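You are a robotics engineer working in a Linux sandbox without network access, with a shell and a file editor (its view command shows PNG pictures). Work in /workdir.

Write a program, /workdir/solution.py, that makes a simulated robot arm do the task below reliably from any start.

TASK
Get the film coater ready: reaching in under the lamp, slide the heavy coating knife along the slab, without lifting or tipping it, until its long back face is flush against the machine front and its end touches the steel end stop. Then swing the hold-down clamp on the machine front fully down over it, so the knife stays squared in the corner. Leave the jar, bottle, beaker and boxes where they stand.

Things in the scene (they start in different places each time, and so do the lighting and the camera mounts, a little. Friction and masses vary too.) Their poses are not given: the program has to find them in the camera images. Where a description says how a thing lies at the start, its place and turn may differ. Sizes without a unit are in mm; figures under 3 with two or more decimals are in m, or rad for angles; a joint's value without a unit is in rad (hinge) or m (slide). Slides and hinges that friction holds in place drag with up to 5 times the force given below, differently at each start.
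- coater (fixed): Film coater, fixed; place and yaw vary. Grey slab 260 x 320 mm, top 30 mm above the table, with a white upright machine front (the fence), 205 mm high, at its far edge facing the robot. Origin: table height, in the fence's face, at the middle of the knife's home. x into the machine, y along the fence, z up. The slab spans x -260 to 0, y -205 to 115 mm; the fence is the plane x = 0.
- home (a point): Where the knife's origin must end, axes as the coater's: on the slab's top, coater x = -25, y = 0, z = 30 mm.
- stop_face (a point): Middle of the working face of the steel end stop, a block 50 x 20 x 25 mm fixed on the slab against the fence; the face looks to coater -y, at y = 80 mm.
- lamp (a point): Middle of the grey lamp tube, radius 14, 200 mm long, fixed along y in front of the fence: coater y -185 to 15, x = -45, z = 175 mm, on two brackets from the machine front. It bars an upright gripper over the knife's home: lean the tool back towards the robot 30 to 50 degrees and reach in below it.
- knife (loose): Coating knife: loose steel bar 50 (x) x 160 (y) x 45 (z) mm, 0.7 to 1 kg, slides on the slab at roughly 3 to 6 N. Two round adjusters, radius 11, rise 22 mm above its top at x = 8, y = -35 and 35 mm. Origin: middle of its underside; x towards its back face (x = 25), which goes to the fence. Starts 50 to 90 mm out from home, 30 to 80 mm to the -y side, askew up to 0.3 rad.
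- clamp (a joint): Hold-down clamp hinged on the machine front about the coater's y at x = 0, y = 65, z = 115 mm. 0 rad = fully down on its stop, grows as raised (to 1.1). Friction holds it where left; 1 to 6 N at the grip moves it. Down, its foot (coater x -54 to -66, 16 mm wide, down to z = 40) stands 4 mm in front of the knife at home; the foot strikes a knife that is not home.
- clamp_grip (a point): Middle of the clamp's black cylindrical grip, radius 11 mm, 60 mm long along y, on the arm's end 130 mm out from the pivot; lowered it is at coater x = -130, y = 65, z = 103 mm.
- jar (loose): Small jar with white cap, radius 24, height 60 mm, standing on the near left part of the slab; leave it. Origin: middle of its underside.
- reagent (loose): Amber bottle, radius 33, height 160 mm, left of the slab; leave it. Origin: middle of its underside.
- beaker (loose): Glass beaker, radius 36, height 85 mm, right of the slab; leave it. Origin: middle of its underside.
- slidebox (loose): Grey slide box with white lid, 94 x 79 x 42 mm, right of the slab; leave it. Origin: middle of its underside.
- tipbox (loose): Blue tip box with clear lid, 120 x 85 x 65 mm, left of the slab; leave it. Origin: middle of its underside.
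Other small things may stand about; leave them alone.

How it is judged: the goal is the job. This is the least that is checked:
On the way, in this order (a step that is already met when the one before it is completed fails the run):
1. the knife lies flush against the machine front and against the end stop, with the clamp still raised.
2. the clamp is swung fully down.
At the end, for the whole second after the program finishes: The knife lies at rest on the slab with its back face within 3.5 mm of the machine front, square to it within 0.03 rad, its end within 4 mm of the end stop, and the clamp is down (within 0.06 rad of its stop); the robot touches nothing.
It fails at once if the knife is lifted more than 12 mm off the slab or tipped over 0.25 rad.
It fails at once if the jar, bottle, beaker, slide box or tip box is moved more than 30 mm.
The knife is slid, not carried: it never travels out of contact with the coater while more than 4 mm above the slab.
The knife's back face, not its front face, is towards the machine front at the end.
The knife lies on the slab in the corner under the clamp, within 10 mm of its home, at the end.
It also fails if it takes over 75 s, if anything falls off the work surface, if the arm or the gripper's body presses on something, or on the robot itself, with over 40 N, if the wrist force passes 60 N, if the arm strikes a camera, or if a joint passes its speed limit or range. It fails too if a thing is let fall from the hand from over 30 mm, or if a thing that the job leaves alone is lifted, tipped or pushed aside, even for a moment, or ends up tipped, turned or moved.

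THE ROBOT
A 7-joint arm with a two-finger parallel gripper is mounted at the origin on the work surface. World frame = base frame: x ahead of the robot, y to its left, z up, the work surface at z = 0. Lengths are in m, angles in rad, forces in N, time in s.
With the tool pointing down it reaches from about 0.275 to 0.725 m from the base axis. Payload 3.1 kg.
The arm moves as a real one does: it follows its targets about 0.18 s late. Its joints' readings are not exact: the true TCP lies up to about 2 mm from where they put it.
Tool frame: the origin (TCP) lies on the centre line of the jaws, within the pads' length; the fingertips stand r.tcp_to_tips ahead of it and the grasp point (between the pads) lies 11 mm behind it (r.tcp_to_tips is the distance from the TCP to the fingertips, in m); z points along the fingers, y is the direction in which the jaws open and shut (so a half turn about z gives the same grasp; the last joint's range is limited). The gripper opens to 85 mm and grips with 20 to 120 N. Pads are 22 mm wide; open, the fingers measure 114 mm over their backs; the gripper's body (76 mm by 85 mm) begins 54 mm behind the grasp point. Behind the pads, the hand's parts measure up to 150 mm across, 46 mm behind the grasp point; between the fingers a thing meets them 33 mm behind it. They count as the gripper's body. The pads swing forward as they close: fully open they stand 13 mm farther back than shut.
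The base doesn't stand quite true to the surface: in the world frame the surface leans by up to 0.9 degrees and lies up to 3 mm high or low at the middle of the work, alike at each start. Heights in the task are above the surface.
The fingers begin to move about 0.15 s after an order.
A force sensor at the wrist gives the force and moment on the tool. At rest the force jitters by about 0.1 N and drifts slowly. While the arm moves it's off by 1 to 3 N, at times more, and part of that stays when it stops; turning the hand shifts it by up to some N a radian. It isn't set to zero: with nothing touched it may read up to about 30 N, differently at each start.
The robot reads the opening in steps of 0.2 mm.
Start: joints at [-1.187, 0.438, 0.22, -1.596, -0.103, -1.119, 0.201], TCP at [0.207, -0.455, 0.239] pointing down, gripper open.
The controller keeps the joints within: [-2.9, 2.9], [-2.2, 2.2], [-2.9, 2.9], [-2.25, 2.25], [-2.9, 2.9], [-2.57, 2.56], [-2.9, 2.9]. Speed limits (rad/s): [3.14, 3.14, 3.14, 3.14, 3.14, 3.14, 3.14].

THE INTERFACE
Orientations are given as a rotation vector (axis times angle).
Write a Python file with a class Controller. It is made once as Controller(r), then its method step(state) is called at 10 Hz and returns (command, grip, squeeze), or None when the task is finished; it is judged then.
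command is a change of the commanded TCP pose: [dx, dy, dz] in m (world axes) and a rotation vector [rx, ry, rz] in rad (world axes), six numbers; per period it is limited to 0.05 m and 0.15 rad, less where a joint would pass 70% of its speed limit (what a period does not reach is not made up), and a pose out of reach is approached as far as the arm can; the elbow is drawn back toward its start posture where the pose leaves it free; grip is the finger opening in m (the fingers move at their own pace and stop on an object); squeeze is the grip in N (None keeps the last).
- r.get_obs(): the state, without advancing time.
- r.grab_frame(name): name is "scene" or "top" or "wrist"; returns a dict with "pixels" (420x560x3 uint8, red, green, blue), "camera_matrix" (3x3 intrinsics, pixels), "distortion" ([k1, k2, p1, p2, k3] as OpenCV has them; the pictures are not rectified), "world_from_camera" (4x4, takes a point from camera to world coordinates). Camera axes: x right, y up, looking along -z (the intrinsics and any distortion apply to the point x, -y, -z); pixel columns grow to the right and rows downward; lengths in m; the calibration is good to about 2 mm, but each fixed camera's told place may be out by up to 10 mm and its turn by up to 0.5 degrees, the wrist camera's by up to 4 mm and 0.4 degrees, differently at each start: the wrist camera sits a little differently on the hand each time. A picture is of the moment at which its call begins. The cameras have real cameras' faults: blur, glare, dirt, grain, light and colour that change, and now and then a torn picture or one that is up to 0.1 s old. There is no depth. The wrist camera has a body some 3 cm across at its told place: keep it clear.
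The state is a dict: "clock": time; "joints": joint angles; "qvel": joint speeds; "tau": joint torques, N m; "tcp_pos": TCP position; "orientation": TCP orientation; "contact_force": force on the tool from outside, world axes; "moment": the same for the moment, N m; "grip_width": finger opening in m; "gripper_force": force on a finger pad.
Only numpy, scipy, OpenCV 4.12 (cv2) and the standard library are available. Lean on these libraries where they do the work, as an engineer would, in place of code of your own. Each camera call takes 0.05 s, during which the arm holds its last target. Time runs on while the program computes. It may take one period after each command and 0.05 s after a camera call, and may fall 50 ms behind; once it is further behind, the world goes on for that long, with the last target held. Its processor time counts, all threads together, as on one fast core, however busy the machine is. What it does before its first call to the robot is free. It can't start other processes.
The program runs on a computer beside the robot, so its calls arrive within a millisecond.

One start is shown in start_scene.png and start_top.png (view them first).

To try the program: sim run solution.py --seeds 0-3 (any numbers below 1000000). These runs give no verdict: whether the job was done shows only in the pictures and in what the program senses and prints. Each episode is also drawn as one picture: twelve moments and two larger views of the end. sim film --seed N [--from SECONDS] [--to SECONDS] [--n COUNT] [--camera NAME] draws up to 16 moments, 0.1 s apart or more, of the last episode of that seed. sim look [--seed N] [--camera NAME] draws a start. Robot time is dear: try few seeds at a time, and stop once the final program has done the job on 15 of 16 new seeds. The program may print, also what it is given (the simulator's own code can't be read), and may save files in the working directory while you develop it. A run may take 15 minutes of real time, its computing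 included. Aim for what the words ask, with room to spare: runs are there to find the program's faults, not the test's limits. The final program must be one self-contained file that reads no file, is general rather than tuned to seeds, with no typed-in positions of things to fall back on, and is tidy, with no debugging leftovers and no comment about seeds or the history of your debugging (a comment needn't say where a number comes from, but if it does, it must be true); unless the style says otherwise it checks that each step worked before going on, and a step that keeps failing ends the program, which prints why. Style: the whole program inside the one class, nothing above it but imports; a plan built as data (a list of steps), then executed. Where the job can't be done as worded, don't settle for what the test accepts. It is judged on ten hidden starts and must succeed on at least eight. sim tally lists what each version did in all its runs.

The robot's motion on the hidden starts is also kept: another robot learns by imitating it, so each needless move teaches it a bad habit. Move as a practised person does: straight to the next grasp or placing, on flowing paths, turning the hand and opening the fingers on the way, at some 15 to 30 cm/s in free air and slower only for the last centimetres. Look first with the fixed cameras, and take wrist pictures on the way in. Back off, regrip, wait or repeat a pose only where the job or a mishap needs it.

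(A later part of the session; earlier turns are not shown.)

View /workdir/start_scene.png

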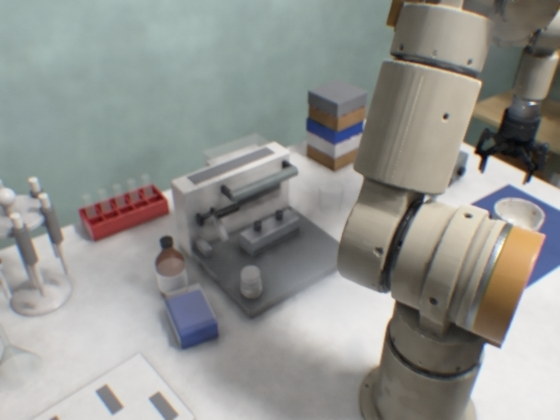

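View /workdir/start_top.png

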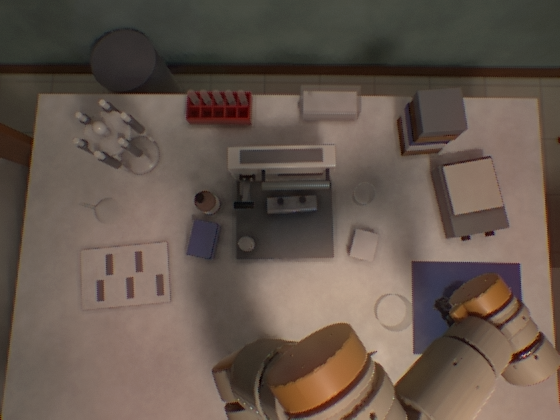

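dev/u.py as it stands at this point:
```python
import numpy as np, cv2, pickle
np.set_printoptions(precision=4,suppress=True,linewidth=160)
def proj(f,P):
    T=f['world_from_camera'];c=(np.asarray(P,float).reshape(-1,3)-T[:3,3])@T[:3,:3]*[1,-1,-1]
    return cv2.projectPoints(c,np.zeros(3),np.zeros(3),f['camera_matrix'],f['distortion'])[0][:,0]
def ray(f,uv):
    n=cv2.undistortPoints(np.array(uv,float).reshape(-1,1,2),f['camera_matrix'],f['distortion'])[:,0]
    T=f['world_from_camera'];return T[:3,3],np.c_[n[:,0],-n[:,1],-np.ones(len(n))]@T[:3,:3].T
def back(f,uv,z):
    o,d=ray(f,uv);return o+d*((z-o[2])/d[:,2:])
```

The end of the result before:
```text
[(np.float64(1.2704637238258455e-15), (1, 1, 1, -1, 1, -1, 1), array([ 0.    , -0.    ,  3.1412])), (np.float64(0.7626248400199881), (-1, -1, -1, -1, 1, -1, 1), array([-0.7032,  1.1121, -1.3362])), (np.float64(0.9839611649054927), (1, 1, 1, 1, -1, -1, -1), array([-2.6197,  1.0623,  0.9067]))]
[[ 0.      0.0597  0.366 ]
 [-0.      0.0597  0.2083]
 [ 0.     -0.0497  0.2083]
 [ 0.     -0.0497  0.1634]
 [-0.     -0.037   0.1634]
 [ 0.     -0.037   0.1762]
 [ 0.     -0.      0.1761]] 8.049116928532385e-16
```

```bash
cd /workdir/dev; cat > kin.py <<'E'
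from u import *
from scipy.spatial.transform import Rotation as Rot
SG=np.array([1,1,1,-1,1,-1,1.]);OFF=np.array([[0,.1194,.366],[0,0,.4166],[0,-.0994,0],[0,0,.3268],[0,-.074,0],[0,0,.3523],[0,0,0]])
LIM=np.array([2.9,2.2,2.9,2.25,2.9,2.56,2.9]);Q0=np.array([-1.187,0.438,0.22,-1.596,-0.103,-1.119,0.201])
def rz(a):c,s=np.cos(a),np.sin(a);return np.array([[c,-s,0],[s,c,0],[0,0,1]])
def ry(a):c,s=np.cos(a),np.sin(a);return np.array([[c,0,s],[0,1,0],[-s,0,c]])
def fk(q):
    M=np.eye(3);p=np.zeros(3);ax=[];ps=[]
    for i in range(7):
        ax.append(SG[i]*M[:,2-i%2]);ps.append(p)
        M=M@(ry if i%2 else rz)(SG[i]*q[i]);p=p+M@OFF[i]
    ax=np.array(ax);J=np.vstack([np.cross(ax,p-np.array(ps)).T,ax.T])
    return p,M@rz(np.pi),J,np.array(ps)
def ik(q,p,R,k=.05,lam=.02,it=4):
    q=q.copy()
    for _ in range(it):
        pp,RR,J,_=fk(q);e=np.r_[p-pp,cv2.Rodrigues(R@RR.T)[0].ravel()]
        Ji=J.T@np.linalg.inv(J@J.T+lam**2*np.eye(6))
        q=np.clip(q+Ji@e+(np.eye(7)-np.linalg.pinv(J)@J)@(Q0-q)*k/it,-LIM,LIM)
    return q
def tool(h,l,flip=False):
    return rz(h)@ry(-l)@np.diag([1,-1,-1.])@rz(np.pi*flip)
if __name__=='__main__':
  log=pickle.load(open('d/a0.pkl','rb'))['log']
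  for i in (14,22,35,56): print(i,log[i][0]['joints'].round(2))
  for it in (3,10):
   for k in (0,.02,.05,.1,.2,.5):
    q=Q0.copy();o=[]
    for st,p,R in log:
        q=ik(q,p,Rot.from_rotvec(R).as_matrix(),k=k,it=it);o.append(q)
    o=np.array(o);A=np.array([l[0]['joints'] for l in log])
    oo=np.array([np.interp(np.linspace(0,56,1000),np.arange(57),o[:,j]) for j in range(7)]).T
    d=np.linalg.norm(A[:,None]-oo,axis=2).min(1)
    print(it,k,d[[8,12,14,22,35,56]].round(3),o[35].round(2),o[56].round(2))
E
python3 kin.py
```

```text
14 [-1.12  0.08  0.23 -2.2   0.71 -0.59 -1.06]
22 [-0.78  0.33 -0.23 -2.24  1.47 -0.85 -2.36]
35 [-0.72  0.67 -0.18 -2.22  1.86 -0.88 -2.78]
56 [ 0.79  1.19 -1.35 -2.23  2.34 -1.17 -1.75]
3 0 [0.017 0.045 0.08  0.28  0.133 1.078] [-0.79  0.65 -0.08 -2.25  1.88 -0.82 -2.83] [ 0.59  0.65 -0.85 -2.25  2.51 -0.71 -2.34]
3 0.02 [0.016 0.04  0.069 0.281 0.072 0.951] [-0.75  0.66 -0.13 -2.24  1.88 -0.85 -2.81] [ 0.65  0.71 -0.91 -2.25  2.48 -0.74 -2.26]
3 0.05 [0.016 0.033 0.055 0.285 0.019 0.762] [-0.7   0.68 -0.19 -2.23  1.87 -0.88 -2.79] [ 0.72  0.79 -1.01 -2.25  2.44 -0.79 -2.13]
3 0.1 [0.015 0.024 0.036 0.296 0.019 0.499] [-0.66  0.7  -0.25 -2.21  1.88 -0.92 -2.77] [ 0.8   0.93 -1.13 -2.25  2.39 -0.88 -1.97]
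3 0.2 [0.013 0.018 0.017 0.318 0.012 0.26 ] [-0.62  0.71 -0.29 -2.2   1.88 -0.94 -2.75] [ 0.84  1.06 -1.25 -2.24  2.36 -0.99 -1.84]
3 0.5 [0.011 0.036 0.043 0.355 0.059 0.202] [-0.62  0.72 -0.3  -2.2   1.88 -0.95 -2.75] [ 0.84  1.1  -1.28 -2.24  2.36 -1.03 -1.8 ]
10 0 [0.017 0.045 0.08  0.09  0.04  0.692] [-0.74  0.67 -0.15 -2.24  1.87 -0.86 -2.8 ] [ 0.74  0.83 -1.04 -2.25  2.42 -0.81 -2.09]
10 0.02 [0.016 0.039 0.068 0.099 0.019 0.617] [-0.71  0.68 -0.19 -2.23  1.87 -0.88 -2.79] [ 0.77  0.86 -1.08 -2.25  2.41 -0.84 -2.04]
10 0.05 [0.015 0.032 0.053 0.114 0.019 0.511] [-0.68  0.69 -0.22 -2.22  1.88 -0.9  -2.78] [ 0.79  0.92 -1.13 -2.25  2.39 -0.88 -1.98]
10 0.1 [0.014 0.023 0.034 0.139 0.012 0.367] [-0.65  0.7  -0.26 -2.21  1.88 -0.92 -2.76] [ 0.82  1.   -1.2  -2.24  2.37 -0.94 -1.9 ]
10 0.2 [0.013 0.018 0.017 0.182 0.027 0.238] [-0.62  0.71 -0.29 -2.2   1.88 -0.94 -2.75] [ 0.84  1.07 -1.26 -2.24  2.36 -1.01 -1.82]
10 0.5 [0.011 0.037 0.044 0.261 0.069 0.202] [-0.62  0.72 -0.3  -2.2   1.88 -0.95 -2.75] [ 0.84  1.1  -1.28 -2.24  2.36 -1.03 -1.8 ]
```

```bash
cd /workdir/dev; cat > opt.py <<'E'
from kin import *
import itertools,sys
from multiprocessing import Pool
def follow(q,W,n=14):
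    out=[]
    p0,R0,_,_=fk(q)
    for p,R in W:
        rv=cv2.Rodrigues(R@R0.T)[0].ravel();seg=[]
        m=max(n,int(np.linalg.norm(rv)/.08))
        for i in range(1,m+1):
            pt=p0+(p-p0)*i/m;Rt=cv2.Rodrigues(rv*i/m)[0]@R0
            qn=ik(q,pt,Rt,k=.2,it=8);seg.append(np.r_[qn,abs(qn-q).max(),np.linalg.norm(fk(qn)[0]-pt)*1000]);q=qn
        out.append(np.array(seg));p0,R0=p,R
    return out
def case(a):
    flip,l0,l1,psi,hc,lc,(cx,cy,cw,kx,ky,kw)=a
    C=lambda x,y,z:np.array([cx,cy,0])+rz(cw)@[x,y,z]
    K=lambda x,y,z:C(*(np.array([-.025-kx,-ky,0])+rz(kw)@[x,y,z]))
    W=[(K(-.07,-.06,.14),tool(cw+kw+psi,l0,flip)),(K(-.035,-.05,.05),tool(cw+kw+psi,l0,flip)),(C(-.04,-.04,.05),tool(cw+psi,l1,flip)),
       (C(-.10,-.04,.09),tool(cw+psi,l0,flip)),(C(-.11,0,.23),tool(cw+hc,lc,flip)),(C(-.07,.065,.24),tool(cw+hc,lc,flip)),(C(-.12,.065,.105),tool(cw+hc,lc,flip))]
    return follow(Q0,W)
G=list(itertools.product((.63,.70),(-.06,.07),(-.15,.15),(.09,),(.055,),(-.3,0,.3)))
if __name__=='__main__':
  with Pool(4) as P:
    for d in [(0,.5,.85,.22,.2,.5),(1,.55,.6,.25,.3,.6),(1,.55,.6,.4,.4,.6),(1,.3,.6,.4,.4,.45),(1,.15,.55,.4,.4,.35),(0,.2,.85,.4,.4,.5)]:
        r=P.map(case,[d+(g,) for g in G]);print(d)
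        for s in range(7):
            A=np.vstack([x[s] for x in r]);print(' ',s,A.min(0)[:7].round(1),A.max(0).round(2))
E
OMP_NUM_THREADS=1 python3 opt.py
```

```text
(0, 0.5, 0.85, 0.22, 0.2, 0.5)
  0 [-1.3  0.1 -0.5 -2.2 -0.3 -1.1 -1.2] [ 0.76  0.66  0.92 -1.63  0.64  0.08  0.69  0.29 75.99]
  1 [-1.3  0.3 -0.5 -2.2 -0.4 -0.6 -1.2] [ 0.73  0.85  0.95 -1.85  0.65  0.34  0.49  0.06 81.3 ]
  2 [-1.2  0.6 -0.2 -2.2 -0.4 -0.4 -0.8] [ 0.42  0.89  0.93 -1.92  0.55  0.87  0.11  0.06 90.59]
  3 [-0.9  0.5 -0.1 -2.2 -0.4 -0.2 -0.5] [ 0.3   0.86  0.68 -1.87  0.44  0.81 -0.04  0.06 48.61]
  4 [-0.9  0.1 -0.3 -2.2 -0.3 -0.5 -0.6] [ 0.58  0.72  0.89 -1.86  0.33  0.06  0.47  0.05 12.92]
  5 [-0.8  0.1 -0.2 -2.2 -0.6 -0.5 -0.6] [ 0.56  0.47  0.78 -1.78  0.23 -0.28  0.84  0.04  0.  ]
  6 [-0.6  0.2 -0.4 -2.2 -0.6 -0.4 -0.4] [ 0.78  0.81  0.67 -1.8   0.1   0.12  0.91  0.08 43.71]
(1, 0.55, 0.6, 0.25, 0.3, 0.6)
  0 [-1.2  0.2 -0.6 -2.2 -0.1 -1.2  0.3] [ 0.65  0.73  0.25 -1.49  1.49 -0.05  2.43  0.24 26.3 ]
  1 [-0.8  0.3 -0.6 -2.2  0.5 -0.8  0.6] [ 0.62  0.87  0.65 -1.49  2.24  0.53  2.53  0.3  69.64]
  2 [-0.9  0.6 -0.3 -2.2  0.6 -0.7  0.6] [ 0.15  0.9   0.79 -1.5   2.23  0.52  2.49  0.23 56.76]
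  3 [-1.   0.5 -0.3 -2.1  0.8 -0.4  0.6] [ 0.3   0.89  0.86 -1.52  2.08  0.33  2.15  0.06  0.04]
  4 [-1.3  0.1 -0.6 -2.2  0.6 -0.6  0.3] [ 0.64  0.79  1.38 -1.63  2.68  0.43  2.54  0.17 66.6 ]
  5 [-1.3  0.1 -0.7 -2.2  0.5 -0.6  0.4] [ 0.72  0.8   1.38 -1.44  2.61  0.57  2.78  0.07 44.28]
  6 [-1.   0.3 -0.7 -2.2  0.6 -0.5  0.5] [ 0.72  0.84  1.2  -1.46  2.36  0.55  2.76  0.39 12.45]
(1, 0.55, 0.6, 0.4, 0.4, 0.6)
  0 [-1.2  0.2 -0.4 -2.2 -0.1 -1.2  0.3] [ 0.4   0.74  0.3  -1.43  1.36  0.09  2.21  0.18 48.15]
  1 [-0.8  0.3 -0.4 -2.2  0.4 -0.9  0.6] [  0.36   0.9    0.56  -1.42   2.07   0.5    2.52   0.23 126.14]
  2 [-0.8  0.6 -0.2 -2.2  0.5 -0.8  0.6] [  0.     0.9    0.71  -1.43   2.04   0.49   2.48   0.18 105.36]
  3 [-0.7  0.5 -0.1 -2.1  0.7 -0.5  0.8] [ 0.14  0.89  0.78 -1.47  1.93  0.27  1.98  0.11  0.77]
  4 [-1.4  0.1 -0.5 -2.2  0.6 -0.7  0.5] [ 0.51  0.73  1.7  -1.61  2.58  0.41  2.45  0.21 67.26]
  5 [-1.3  0.1 -0.5 -2.2  0.5 -0.7  0.5] [ 0.62  0.72  1.66 -1.47  2.51  0.56  2.67  0.08 49.2 ]
  6 [-0.8  0.3 -0.5 -2.1  0.5 -0.6  0.6] [ 0.62  0.77  1.14 -1.5   2.38  0.53  2.65  0.34  0.36]
(1, 0.3, 0.6, 0.4, 0.4, 0.45)
  0 [-1.2  0.3 -0.6 -2.1 -0.1 -1.1  0.3] [ 0.6   0.73  0.22 -1.38  0.7  -0.39  2.81  0.14  0.01]
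  1 [-0.6  0.5 -0.6 -2.   0.2 -0.9  1.6] [ 0.59  0.94  0.18 -1.35  1.05 -0.32  2.77  0.06  0.01]
  2 [-0.6  0.7 -0.5 -2.   0.3 -0.8  1.4] [ 0.39  0.93  0.67 -1.36  1.35  0.24  2.53  0.25  0.07]
  3 [-0.8  0.6 -0.4 -2.   0.4 -0.7  0.5] [ 0.42  0.9   0.94 -1.41  2.27  0.56  2.55  0.38  0.14]
  4 [-1.1  0.2 -0.6 -2.2  0.4 -0.8  0.3] [ 0.67  0.88  1.43 -1.42  2.69  0.56  2.7   0.08  0.  ]
  5 [-1.1  0.2 -0.6 -2.2  0.3 -0.8  0.4] [ 0.72  0.74  1.42 -1.34  2.67  0.67  2.9   0.03  0.  ]
  6 [-0.8  0.4 -0.6 -2.1  0.3 -0.7  0.5] [ 0.73  0.87  1.17 -1.37  2.52  0.65  2.89  0.05  0.  ]
(1, 0.15, 0.55, 0.4, 0.4, 0.35)
  0 [-1.2  0.3 -0.5 -2.1 -0.1 -1.1  0.3] [ 0.54  0.77  0.21 -1.33  0.52 -0.58  2.9   0.14  0.01]
  1 [-0.4  0.5 -0.6 -1.9  0.1 -1.   1.8] [ 0.54  0.98  0.11 -1.29  0.8  -0.53  2.9   0.04  0.  ]
  2 [-0.5  0.7 -0.5 -1.8  0.1 -0.8  1.6] [ 0.43  0.97  0.19 -1.29  1.2  -0.07  2.77  0.13  0.  ]
  3 [-0.4  0.8 -0.5 -1.8  0.2 -0.9  1.6] [ 0.43  0.96  0.15 -1.28  1.13 -0.16  2.75  0.16  0.  ]
  4 [-0.2  0.4 -0.5 -1.7  0.2 -0.9  2.1] [ 0.62  0.93  0.01 -1.3   0.57 -0.69  2.84  0.03  0.  ]
  5 [-0.2  0.4 -0.5 -1.7  0.2 -0.9  2.2] [ 0.67  0.81  0.05 -1.19  0.49 -0.7   2.9   0.03  0.02]
  6 [-0.1  0.4 -0.5 -1.9  0.2 -0.9  2. ] [ 0.71  0.9   0.05 -1.22  0.76 -0.41  2.9   0.04  0.02]
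(0, 0.2, 0.85, 0.4, 0.4, 0.5)
  0 [-1.2  0.2  0.2 -2.2 -0.4 -1.1 -1. ] [ 0.02  0.64  0.84 -1.62 -0.02 -0.38  0.62  0.13 28.82]
  1 [-1.   0.3 -0.  -2.2 -0.6 -0.9 -1. ] [ 0.17  0.82  0.84 -1.68 -0.17 -0.16  0.63  0.03  8.99]
  2 [-1.2  0.6 -0.1 -2.2 -0.6 -0.7 -0.8] [ 0.2   0.95  0.94 -1.71  0.13  0.84  0.48  0.09 57.67]
  3 [-1.1  0.6  0.1 -2.2 -0.6 -0.7 -0.6] [ 0.12  0.92  0.92 -1.71  0.17  0.74  0.14  0.1  47.95]
  4 [-0.9  0.1  0.2 -2.2 -0.5 -0.7 -0.9] [ 0.06  0.68  0.9  -1.75  0.31 -0.25  0.35  0.07  0.  ]
  5 [-0.9  0.1  0.3 -2.2 -0.5 -0.6 -0.9] [ 0.07  0.42  0.88 -1.85  0.31 -0.26  0.59  0.03  0.  ]
  6 [-0.7  0.2 -0.2 -2.2 -0.6 -0.5 -0.7] [ 0.56  0.72  0.81 -1.87  0.21  0.1   0.66  0.07 42.94]
```

```bash
cd /workdir/dev; cat > eq.py <<'E'
from kin import *
import itertools
def settle(q,p,R):
    for i in range(10): q=ik(q,p,R,k=0,it=3,lam=.1)
    for i in range(40): q=ik(q,p,R,k=.2,it=3)
    pp,RR,J,_=fk(q);J=J*np.array([1,1,1,.3,.3,.3])[:,None]
    return np.r_[q,np.linalg.svd(J)[1][-1]*10,np.linalg.norm(pp-p)*1e3].round(2)
for name,g in (('A',[-.3,.7,0,-1.9,1.6,-.6,1.3]),('B',[-.6,.7,.8,-1.9,-1.3,-.6,-1.9]),('C',[-.6,.7,.8,-1.9,1.3,.6,1.6])):
  for lean,psi,roll in ((.58,.3,0),(.6,.45,0),(.6,.45,.15))[:3 if name=='A' else 1]:
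    print(name,lean,psi,roll)
    for x,y,w in [(.59,.03,-.15),(.59,-.1,-.15),(.59,.03,.15),(.59,-.1,.15),(.66,.03,-.15),(.66,-.1,.15),(.62,-.04,0),(.5,0,-.4),(.5,0,0),(.5,-.15,-.4),(.5,-.15,.4),(.55,-.09,0),(.55,-.09,-.3)]:
        print('  ',x,y,w,settle(np.array(g),np.array([x,y,.045]),tool(w+psi,lean,1) if not roll else rz(w+psi)@cv2.Rodrigues(np.array([roll,0,0]))[0]@tool(0,lean,1)))
E
OMP_NUM_THREADS=1 python3 eq.py
```

```text
A 0.58 0.3 0
   0.59 0.03 -0.15 [-0.08  0.8  -0.03 -1.82  1.87 -0.16  1.07  0.21  0.  ]
   0.59 -0.1 -0.15 [-0.45  0.76  0.2  -1.82  1.21 -0.13  1.48  0.25  0.  ]
   0.59 0.03 0.15 [-0.28  0.76  0.24 -1.84  1.13 -0.17  1.46  0.31  0.  ]
   0.59 -0.1 0.15 [-0.51  0.8   0.2  -1.73  0.92 -0.35  1.47  0.58  0.  ]
   0.66 0.03 -0.15 [ 0.13  0.91 -0.14 -1.57  1.08 -0.17  2.04  0.39  0.  ]
   0.66 -0.1 0.15 [-0.39  0.89  0.15 -1.51  0.74 -0.42  1.73  0.72  0.  ]
   0.62 -0.04 0 [-0.28  0.8   0.13 -1.73  1.05 -0.2   1.63  0.39  0.  ]
   0.5 0 -0.4 [ 0.15  0.86 -0.43 -2.08  2.45 -0.46  0.79  0.6   0.  ]
   0.5 0 0 [-0.27  0.76 -0.08 -2.07  2.   -0.42  0.59  0.4   0.  ]
   0.5 -0.15 -0.4 [-0.42  0.79 -0.18 -2.    2.07 -0.41  0.72  0.41  0.  ]
   0.5 -0.15 0.4 [-0.77  0.78  0.25 -1.8   0.78 -0.56  1.17  0.83  0.  ]
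   0.55 -0.09 0 [-0.6   0.73  0.3  -1.93  1.25 -0.18  1.22  0.27  0.  ]
   0.55 -0.09 -0.3 [-0.3   0.79 -0.1  -1.91  1.98 -0.29  0.87  0.32  0.  ]
A 0.6 0.45 0
   0.59 0.03 -0.15 [-0.27  0.77  0.15 -1.86  1.73 -0.16  0.97  0.17  0.  ]
   0.59 -0.1 -0.15 [-0.53  0.77  0.25 -1.81  1.11 -0.22  1.4   0.37  0.  ]
   0.59 0.03 0.15 [-0.35  0.77  0.28 -1.81  1.02 -0.26  1.39  0.45  0.  ]
   0.59 -0.1 0.15 [-0.57  0.82  0.25 -1.69  0.81 -0.45  1.4   0.72  0.  ]
   0.66 0.03 -0.15 [-0.05  0.86  0.04 -1.62  1.04 -0.18  1.82  0.39  0.  ]
   0.66 -0.1 0.15 [-0.48  0.9   0.23 -1.47  0.66 -0.51  1.64  0.83  0.  ]
   0.62 -0.04 0 [-0.38  0.81  0.21 -1.72  0.97 -0.28  1.53  0.5   0.  ]
   0.5 0 -0.4 [-0.02  0.83 -0.32 -2.12  2.38 -0.53  0.59  0.59  0.  ]
   0.5 0 0 [-0.44  0.74  0.09 -2.06  1.78 -0.38  0.59  0.34  0.  ]
   0.5 -0.15 -0.4 [-0.59  0.77 -0.04 -2.    1.9  -0.4   0.66  0.37  0.  ]
   0.5 -0.15 0.4 [-0.8   0.81  0.28 -1.73  0.67 -0.67  1.14  0.96  0.  ]
   0.55 -0.09 0 [-0.63  0.75  0.29 -1.89  1.1  -0.29  1.22  0.44  0.  ]
   0.55 -0.09 -0.3 [-0.48  0.77  0.06 -1.93  1.81 -0.28  0.81  0.27  0.  ]
A 0.6 0.45 0.15
   0.59 0.03 -0.15 [-0.38  0.76  0.3  -1.85  1.21 -0.2   1.52  0.3   0.  ]
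   0.59 -0.1 -0.15 [-0.56  0.81  0.22 -1.72  0.96 -0.41  1.6   0.61  0.  ]
   0.59 0.03 0.15 [-0.38  0.81  0.26 -1.72  0.87 -0.45  1.59  0.69  0.  ]
   0.59 -0.1 0.15 [-0.6   0.87  0.26 -1.57  0.69 -0.64  1.59  0.91  0.  ]
   0.66 0.03 -0.15 [-0.2   0.86  0.14 -1.6   0.95 -0.3   1.9   0.53  0.  ]
   0.66 -0.1 0.15 [-0.54  0.95  0.28 -1.36  0.55 -0.7   1.79  0.95  0.  ]
   0.62 -0.04 0 [-0.44  0.85  0.23 -1.63  0.84 -0.46  1.69  0.71  0.  ]
   0.5 0 -0.4 [-0.28  0.79 -0.12 -2.12  2.16 -0.51  0.69  0.5   0.  ]
   0.5 0 0 [-0.61  0.72  0.33 -2.03  1.3  -0.32  1.11  0.37  0.  ]
   0.5 -0.15 -0.4 [-0.82  0.74  0.25 -2.    1.47 -0.31  1.08  0.31  0.  ]
   0.5 -0.15 0.4 [-0.79  0.87  0.28 -1.59  0.55 -0.84  1.34  1.09  0.  ]
   0.55 -0.09 0 [-0.63  0.79  0.25 -1.78  0.92 -0.48  1.46  0.7   0.  ]
   0.55 -0.09 -0.3 [-0.66  0.75  0.31 -1.92  1.31 -0.25  1.31  0.3   0.  ]
B 0.58 0.3 0
   0.59 0.03 -0.15 [-0.74  0.85  0.75 -2.25 -2.61 -0.56 -1.03  0.87 82.  ]
   0.59 -0.1 -0.15 [-1.09  0.91  0.84 -2.25 -2.56 -0.43 -1.37  0.82 54.2 ]
   0.59 0.03 0.15 [-0.92  0.91  0.87 -2.25 -2.54 -0.38 -1.49  0.81 59.79]
   0.59 -0.1 0.15 [-1.16  0.92  0.87 -2.25 -2.29 -0.2  -1.95  0.57  7.03]
   0.66 0.03 -0.15 [-0.72  0.93  0.85 -2.2  -2.32 -0.55 -1.33  0.74  0.  ]
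   0.66 -0.1 0.15 [-0.89  0.91  0.64 -2.01 -2.07 -0.01 -2.07  0.29  0.  ]
   0.62 -0.04 0 [-0.99  0.94  0.89 -2.25 -2.41 -0.41 -1.57  0.73 17.29]
   0.5 0 -0.4 [ -0.57   0.67   0.41  -2.25  -2.9   -0.65  -0.42   0.9  212.02]
   0.5 0 0 [ -1.13   0.72   0.83  -2.25  -2.9   -0.47  -1.01   1.02 271.78]
   0.5 -0.15 -0.4 [ -1.21   0.76   0.69  -2.25  -2.9   -0.53  -0.87   0.99 195.75]
   0.5 -0.15 0.4 [-1.23  0.84  0.59 -2.22 -2.31  0.21 -2.33  0.45  0.  ]
   0.55 -0.09 0 [-1.19  0.89  0.84 -2.25 -2.7  -0.33 -1.43  0.89 95.68]
   0.55 -0.09 -0.3 [ -0.99   0.82   0.68  -2.25  -2.82  -0.52  -0.93   0.95 119.08]
C 0.58 0.3 0
   0.59 0.03 -0.15 [-0.38  0.71  0.53 -1.98  1.26  0.23  1.61  0.21  0.  ]
   0.59 -0.1 -0.15 [-0.45  0.76  0.2  -1.82  1.21 -0.13  1.48  0.25  0.  ]
   0.59 0.03 0.15 [-0.28  0.76  0.24 -1.84  1.13 -0.17  1.46  0.31  0.  ]
   0.59 -0.1 0.15 [-0.51  0.8   0.2  -1.73  0.92 -0.35  1.47  0.58  0.  ]
   0.66 0.03 -0.15 [-0.53  0.83  0.66 -1.78  1.78  0.29  0.93  0.38  0.  ]
   0.66 -0.1 0.15 [-0.39  0.89  0.15 -1.51  0.74 -0.42  1.73  0.72  0.  ]
   0.62 -0.04 0 [-0.28  0.8   0.13 -1.73  1.05 -0.2   1.63  0.39  0.  ]
   0.5 0 -0.4 [-0.35  0.64  0.64 -2.25  0.97  0.57  2.28  0.52 48.42]
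   0.5 0 0 [-0.8   0.64  0.96 -2.25  0.9   0.38  1.79  0.46 93.35]
   0.5 -0.15 -0.4 [-0.93  0.65  0.81 -2.25  0.91  0.4   1.9   0.45 34.58]
   0.5 -0.15 0.4 [-0.77  0.78  0.25 -1.8   0.78 -0.56  1.17  0.83  0.  ]
   0.55 -0.09 0 [-0.6   0.73  0.3  -1.93  1.25 -0.18  1.22  0.27  0.  ]
   0.55 -0.09 -0.3 [-0.73  0.68  0.7  -2.14  1.06  0.31  1.75  0.33  0.  ]
```

```bash
cd /workdir/dev; cat > meas.py <<'E'
from u import *
from kin import rz
from scipy.optimize import least_squares
d=pickle.load(open('d/a1.pkl','rb'));e=pickle.load(open('d/a2.pkl','rb'))
g=lambda f:cv2.resize(((f['pixels'][...,::-1]/255.)**.55*255).astype('u1'),None,fx=2,fy=2,interpolation=cv2.INTER_CUBIC)
cv2.imwrite('m.png',np.vstack([np.hstack([g(d['fr'][17]),g(d['fr'][27])]),np.hstack([g(e['fr'][17]),g(e['fr'][11])])])[:,:2200])
E
python3 meas.py
```

View /workdir/dev/m.png

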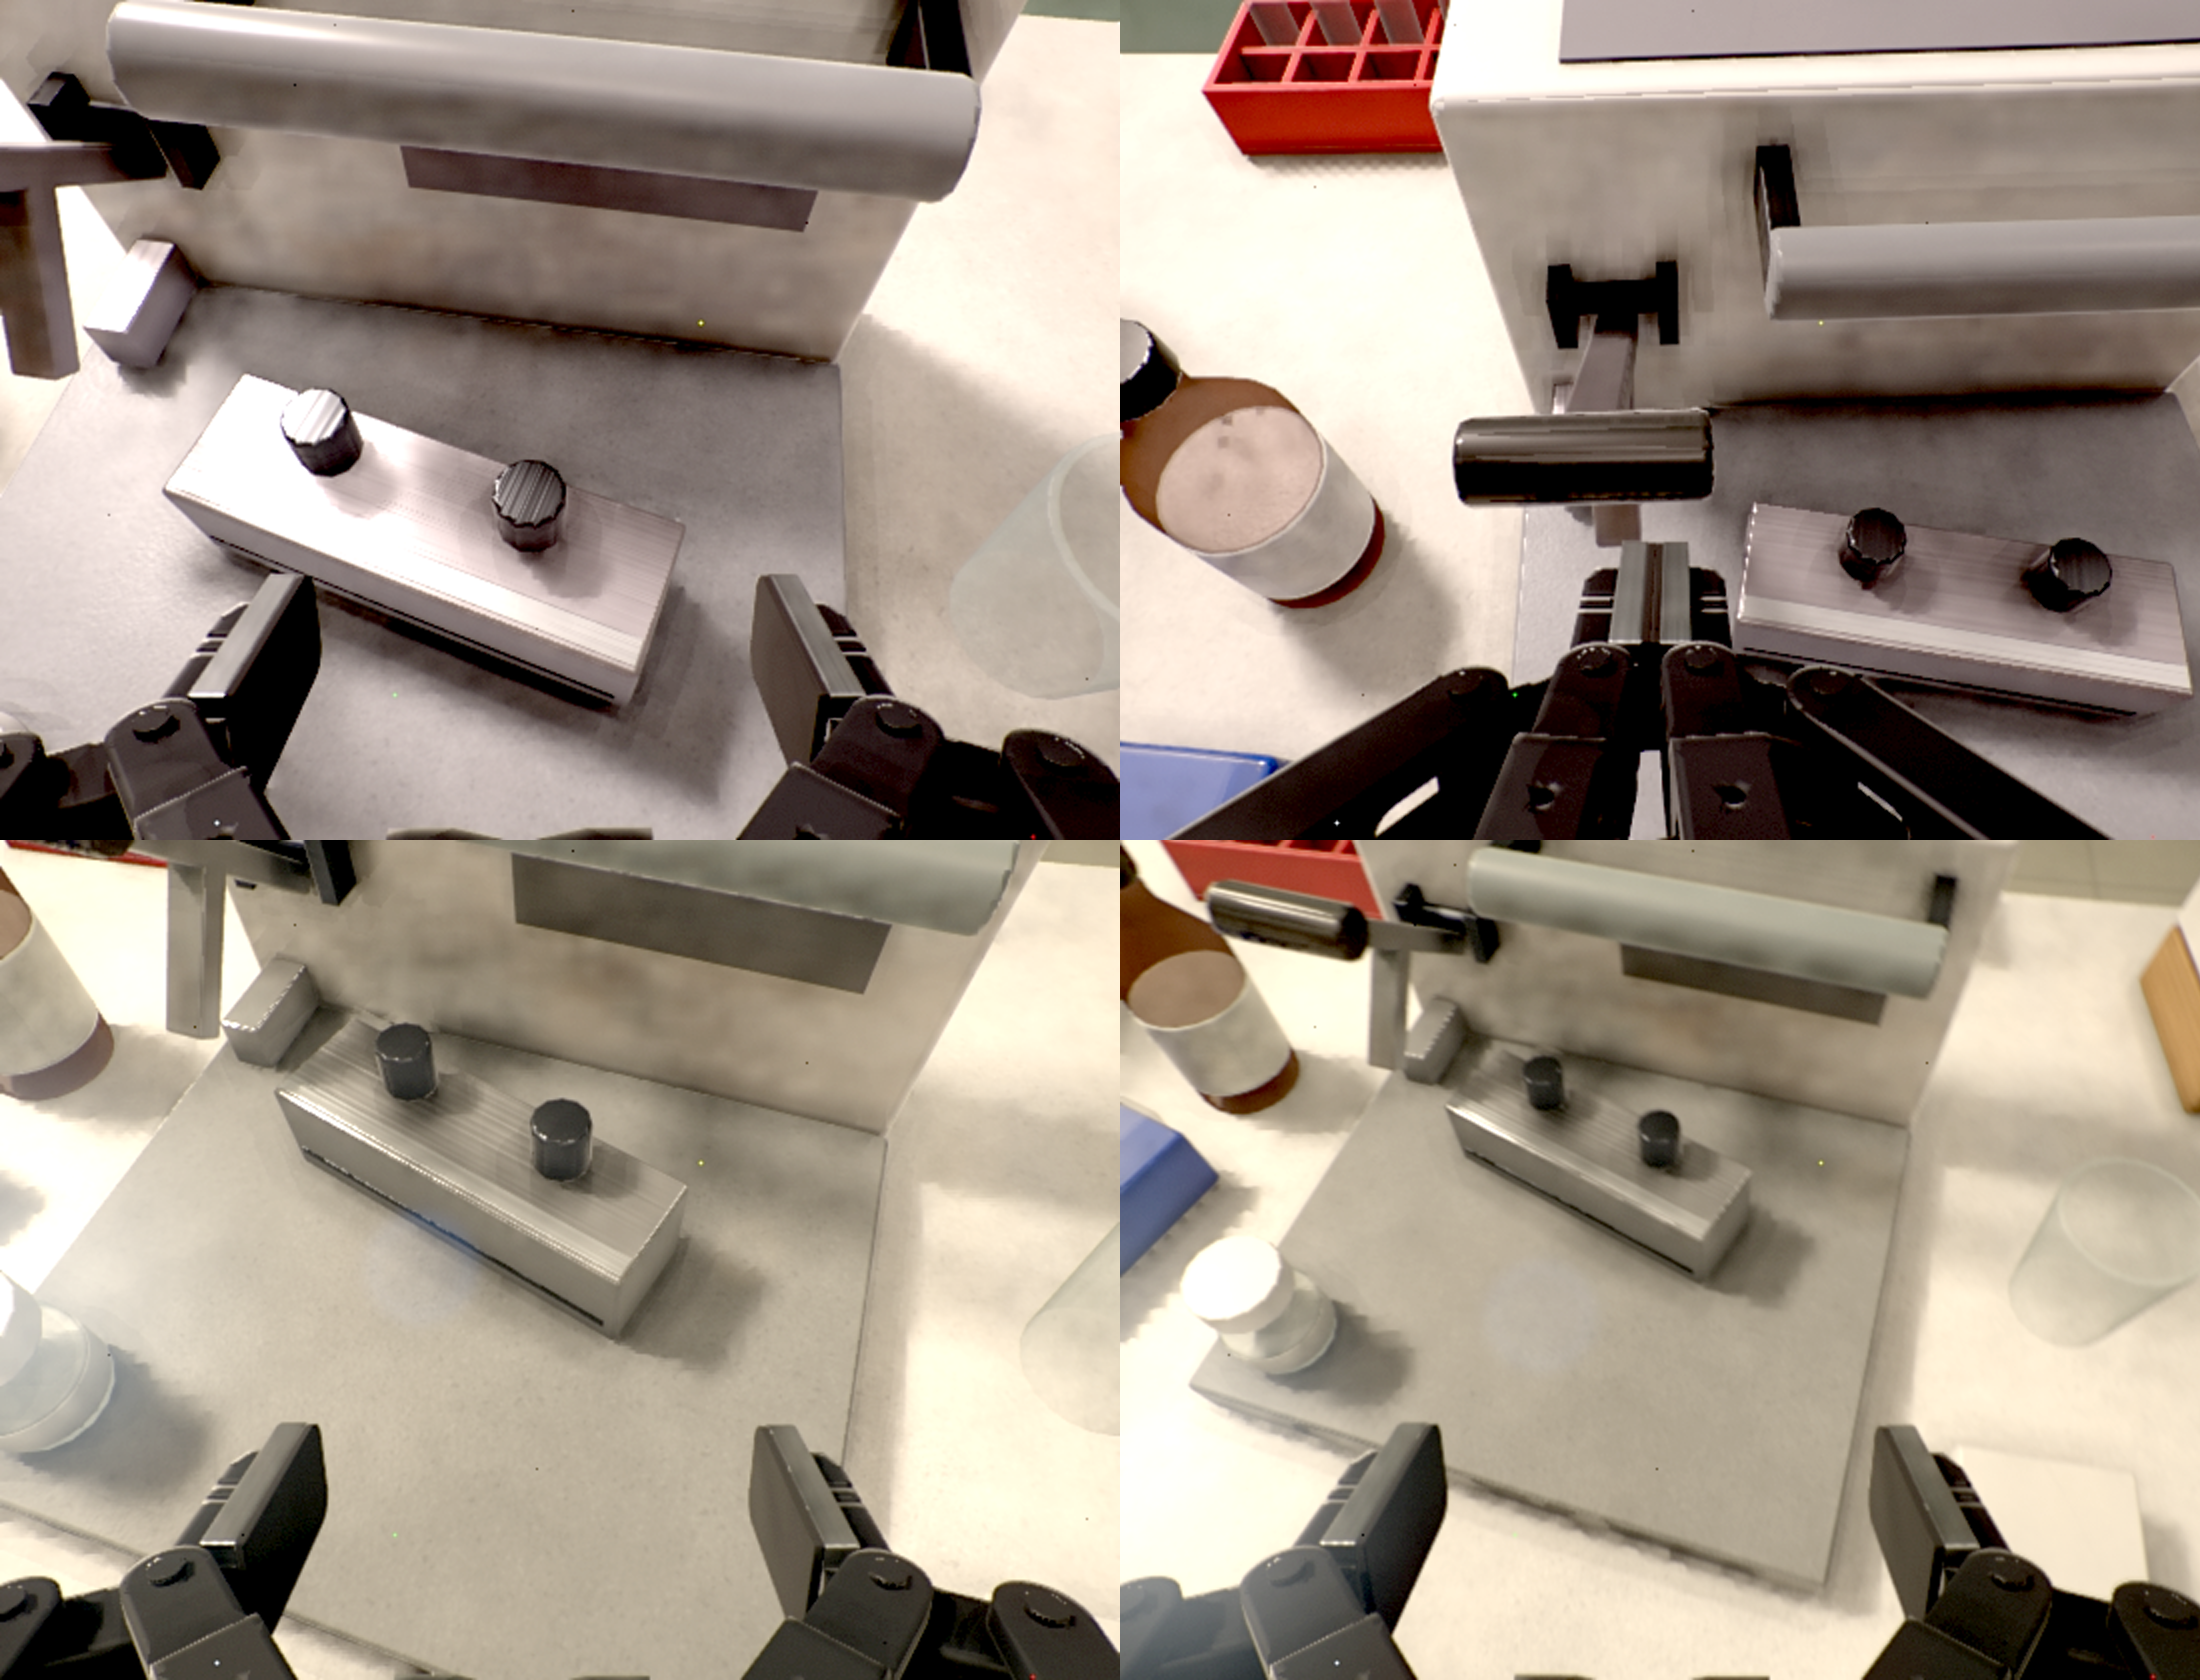

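```bash
cd /workdir/dev; cat >> meas.py <<'E'
c=lambda p:(np.array(p,float)%[1120,840]+.5)/2-.5
def fit(f,P,uv,x0):
    r=least_squares(lambda x:(proj(f,np.array(P)/1e3@rz(x[3]).T+x[:3])-c(uv)).ravel(),x0);print('fit',r.x,r.fun.round(1));return r.x
def onplane(f,x,uv,ax,v):
    o,D=ray(f,c(uv));o=(o-x[:3])@rz(x[3]);D=D@rz(x[3]);print(((o+D*((v/1e3-o[ax])/D[:,ax:ax+1]))*1e3).round(1).tolist())
f=e['fr'][17]
k=fit(f,[(-25,80,45),(-25,-80,45),(25,-80,45),(25,80,45),(-25,-80,0),(8,35,67),(8,-35,67)],[(274,1090),(620,1285),(687,1186),(352,1017),(611,1338),(404,1042),(562,1119)],[.6,-.1,.03,-.4])
onplane(f,k,[(302,1149),(601,1322)],0,-25);onplane(f,k,[(636,1258)],2,45)
x=fit(f,[(0,-205,30),(-50,80,30),(-50,80,55),(-50,100,55),(0,80,55),(0,100,55)],[(888,1137),(275,1070),(254,1033),(221,1024),(307,962),(274,955)],[.68,0,0,-.1])
onplane(f,x,[(517,922),(864,993),(889,926)],0,0)
f=d['fr'][17]
k=fit(f,[(-25,80,45),(-25,-80,45),(25,-80,45),(25,80,45),(8,35,67),(8,-35,67)],[(162,489),(640,674),(686,522),(245,374),(314,418),(530,492)],[.6,-.1,.03,-.4])
onplane(f,k,[(211,537),(613,696)],0,-25);onplane(f,k,[(648,642)],2,45)
x=fit(f,[(0,-205,30),(-50,80,30),(-50,80,55),(-50,100,55),(0,80,55),(0,100,55)],[(838,362),(156,368),(126,333),(84,329),(175,241),(136,239)],[.68,0,0,-.1])
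onplane(f,x,[(409,186),(805,231)],0,0)
f=d['fr'][27]
onplane(f,x,[(1562,60),(2199,38),(1431,105)],2,205)
onplane(f,x,[(1457,460),(1713,457)],1,95);onplane(f,x,[(1457,460),(1713,457)],1,35)
from scipy.spatial.transform import Rotation as Rot
for f,uv in((d['fr'][17],[(270,574),(310,576),(758,576),(797,575),(190,696),(226,698),(828,696),(864,696)]),(e['fr'][17],[(281,1424),(320,1425),(757,1427),(797,1427)]),(d['fr'][27],[(1622,542),(1688,542)])):
    T=np.eye(4);T[:3,:3]=Rot.from_rotvec(f['st']['orientation']).as_matrix();T[:3,3]=f['st']['tcp_pos']
    f=dict(f,world_from_camera=np.linalg.inv(T)@f['world_from_camera']);onplane(f,np.zeros(4),uv,0,11)
E
python3 meas.py
```

```text
fit [ 0.5923 -0.0599  0.0243 -0.3815] [-0.7  0.4 -0.6 -0.7  1.  -1.7  1.8  0.   0.1  1.2 -0.4  0.3 -0.9  0.7]
[[-25.0, 77.7, 10.2], [-25.0, -74.8, 10.2]]
[[-13.2, -79.8, 45.0]]
fit [ 0.6861 -0.0286 -0.0034 -0.1189] [-0.2  0.  -0.3  0.9  1.5 -0.5 -1.2 -0.6  0.9  0.4 -0.8 -0.1]
[[0.0, -30.0, 100.7], [0.0, -170.4, 101.4], [0.0, -169.5, 130.0]]
fit [ 0.5022 -0.0669  0.0286 -0.1631] [-0.4  2.1 -1.1  0.7  0.3 -0.6  0.5 -1.1  1.  -0.5 -0.2 -0.7]
[[-25.0, 77.1, 10.7], [-25.0, -75.0, 7.1]]
[[-15.1, -79.9, 45.0]]
fit [ 0.6116 -0.0041 -0.0008  0.0362] [-0.4 -0.3 -0.1  1.1  0.6  0.6 -1.8 -0.5  2.1  0.4 -0.1 -1.3]
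[[0.0, -30.2, 100.8], [-0.0, -172.3, 101.0]]
[[18.9, 70.3, 205.0], [19.1, -128.1, 205.0], [-0.1, 108.3, 205.0]]
[[-106.0, 95.0, 181.7], [-645.6, 95.0, 1220.8]]
[[-206.1, 35.0, 370.8], [-141.4, 35.0, 246.2]]
[[11.0, -47.9, -10.1], [11.0, -40.2, -10.7], [11.0, 43.3, -10.5], [11.0, 50.7, -10.2], [11.0, -47.4, -44.1], [11.0, -42.0, -44.5], [11.0, 45.3, -44.0], [11.0, 50.6, -44.0]]
[[11.0, -44.7, -13.5], [11.0, -37.4, -13.8], [11.0, 42.2, -14.3], [11.0, 49.4, -14.4]]
[[11.0, -5.3, 2.7], [11.0, 8.0, 2.7]]
```

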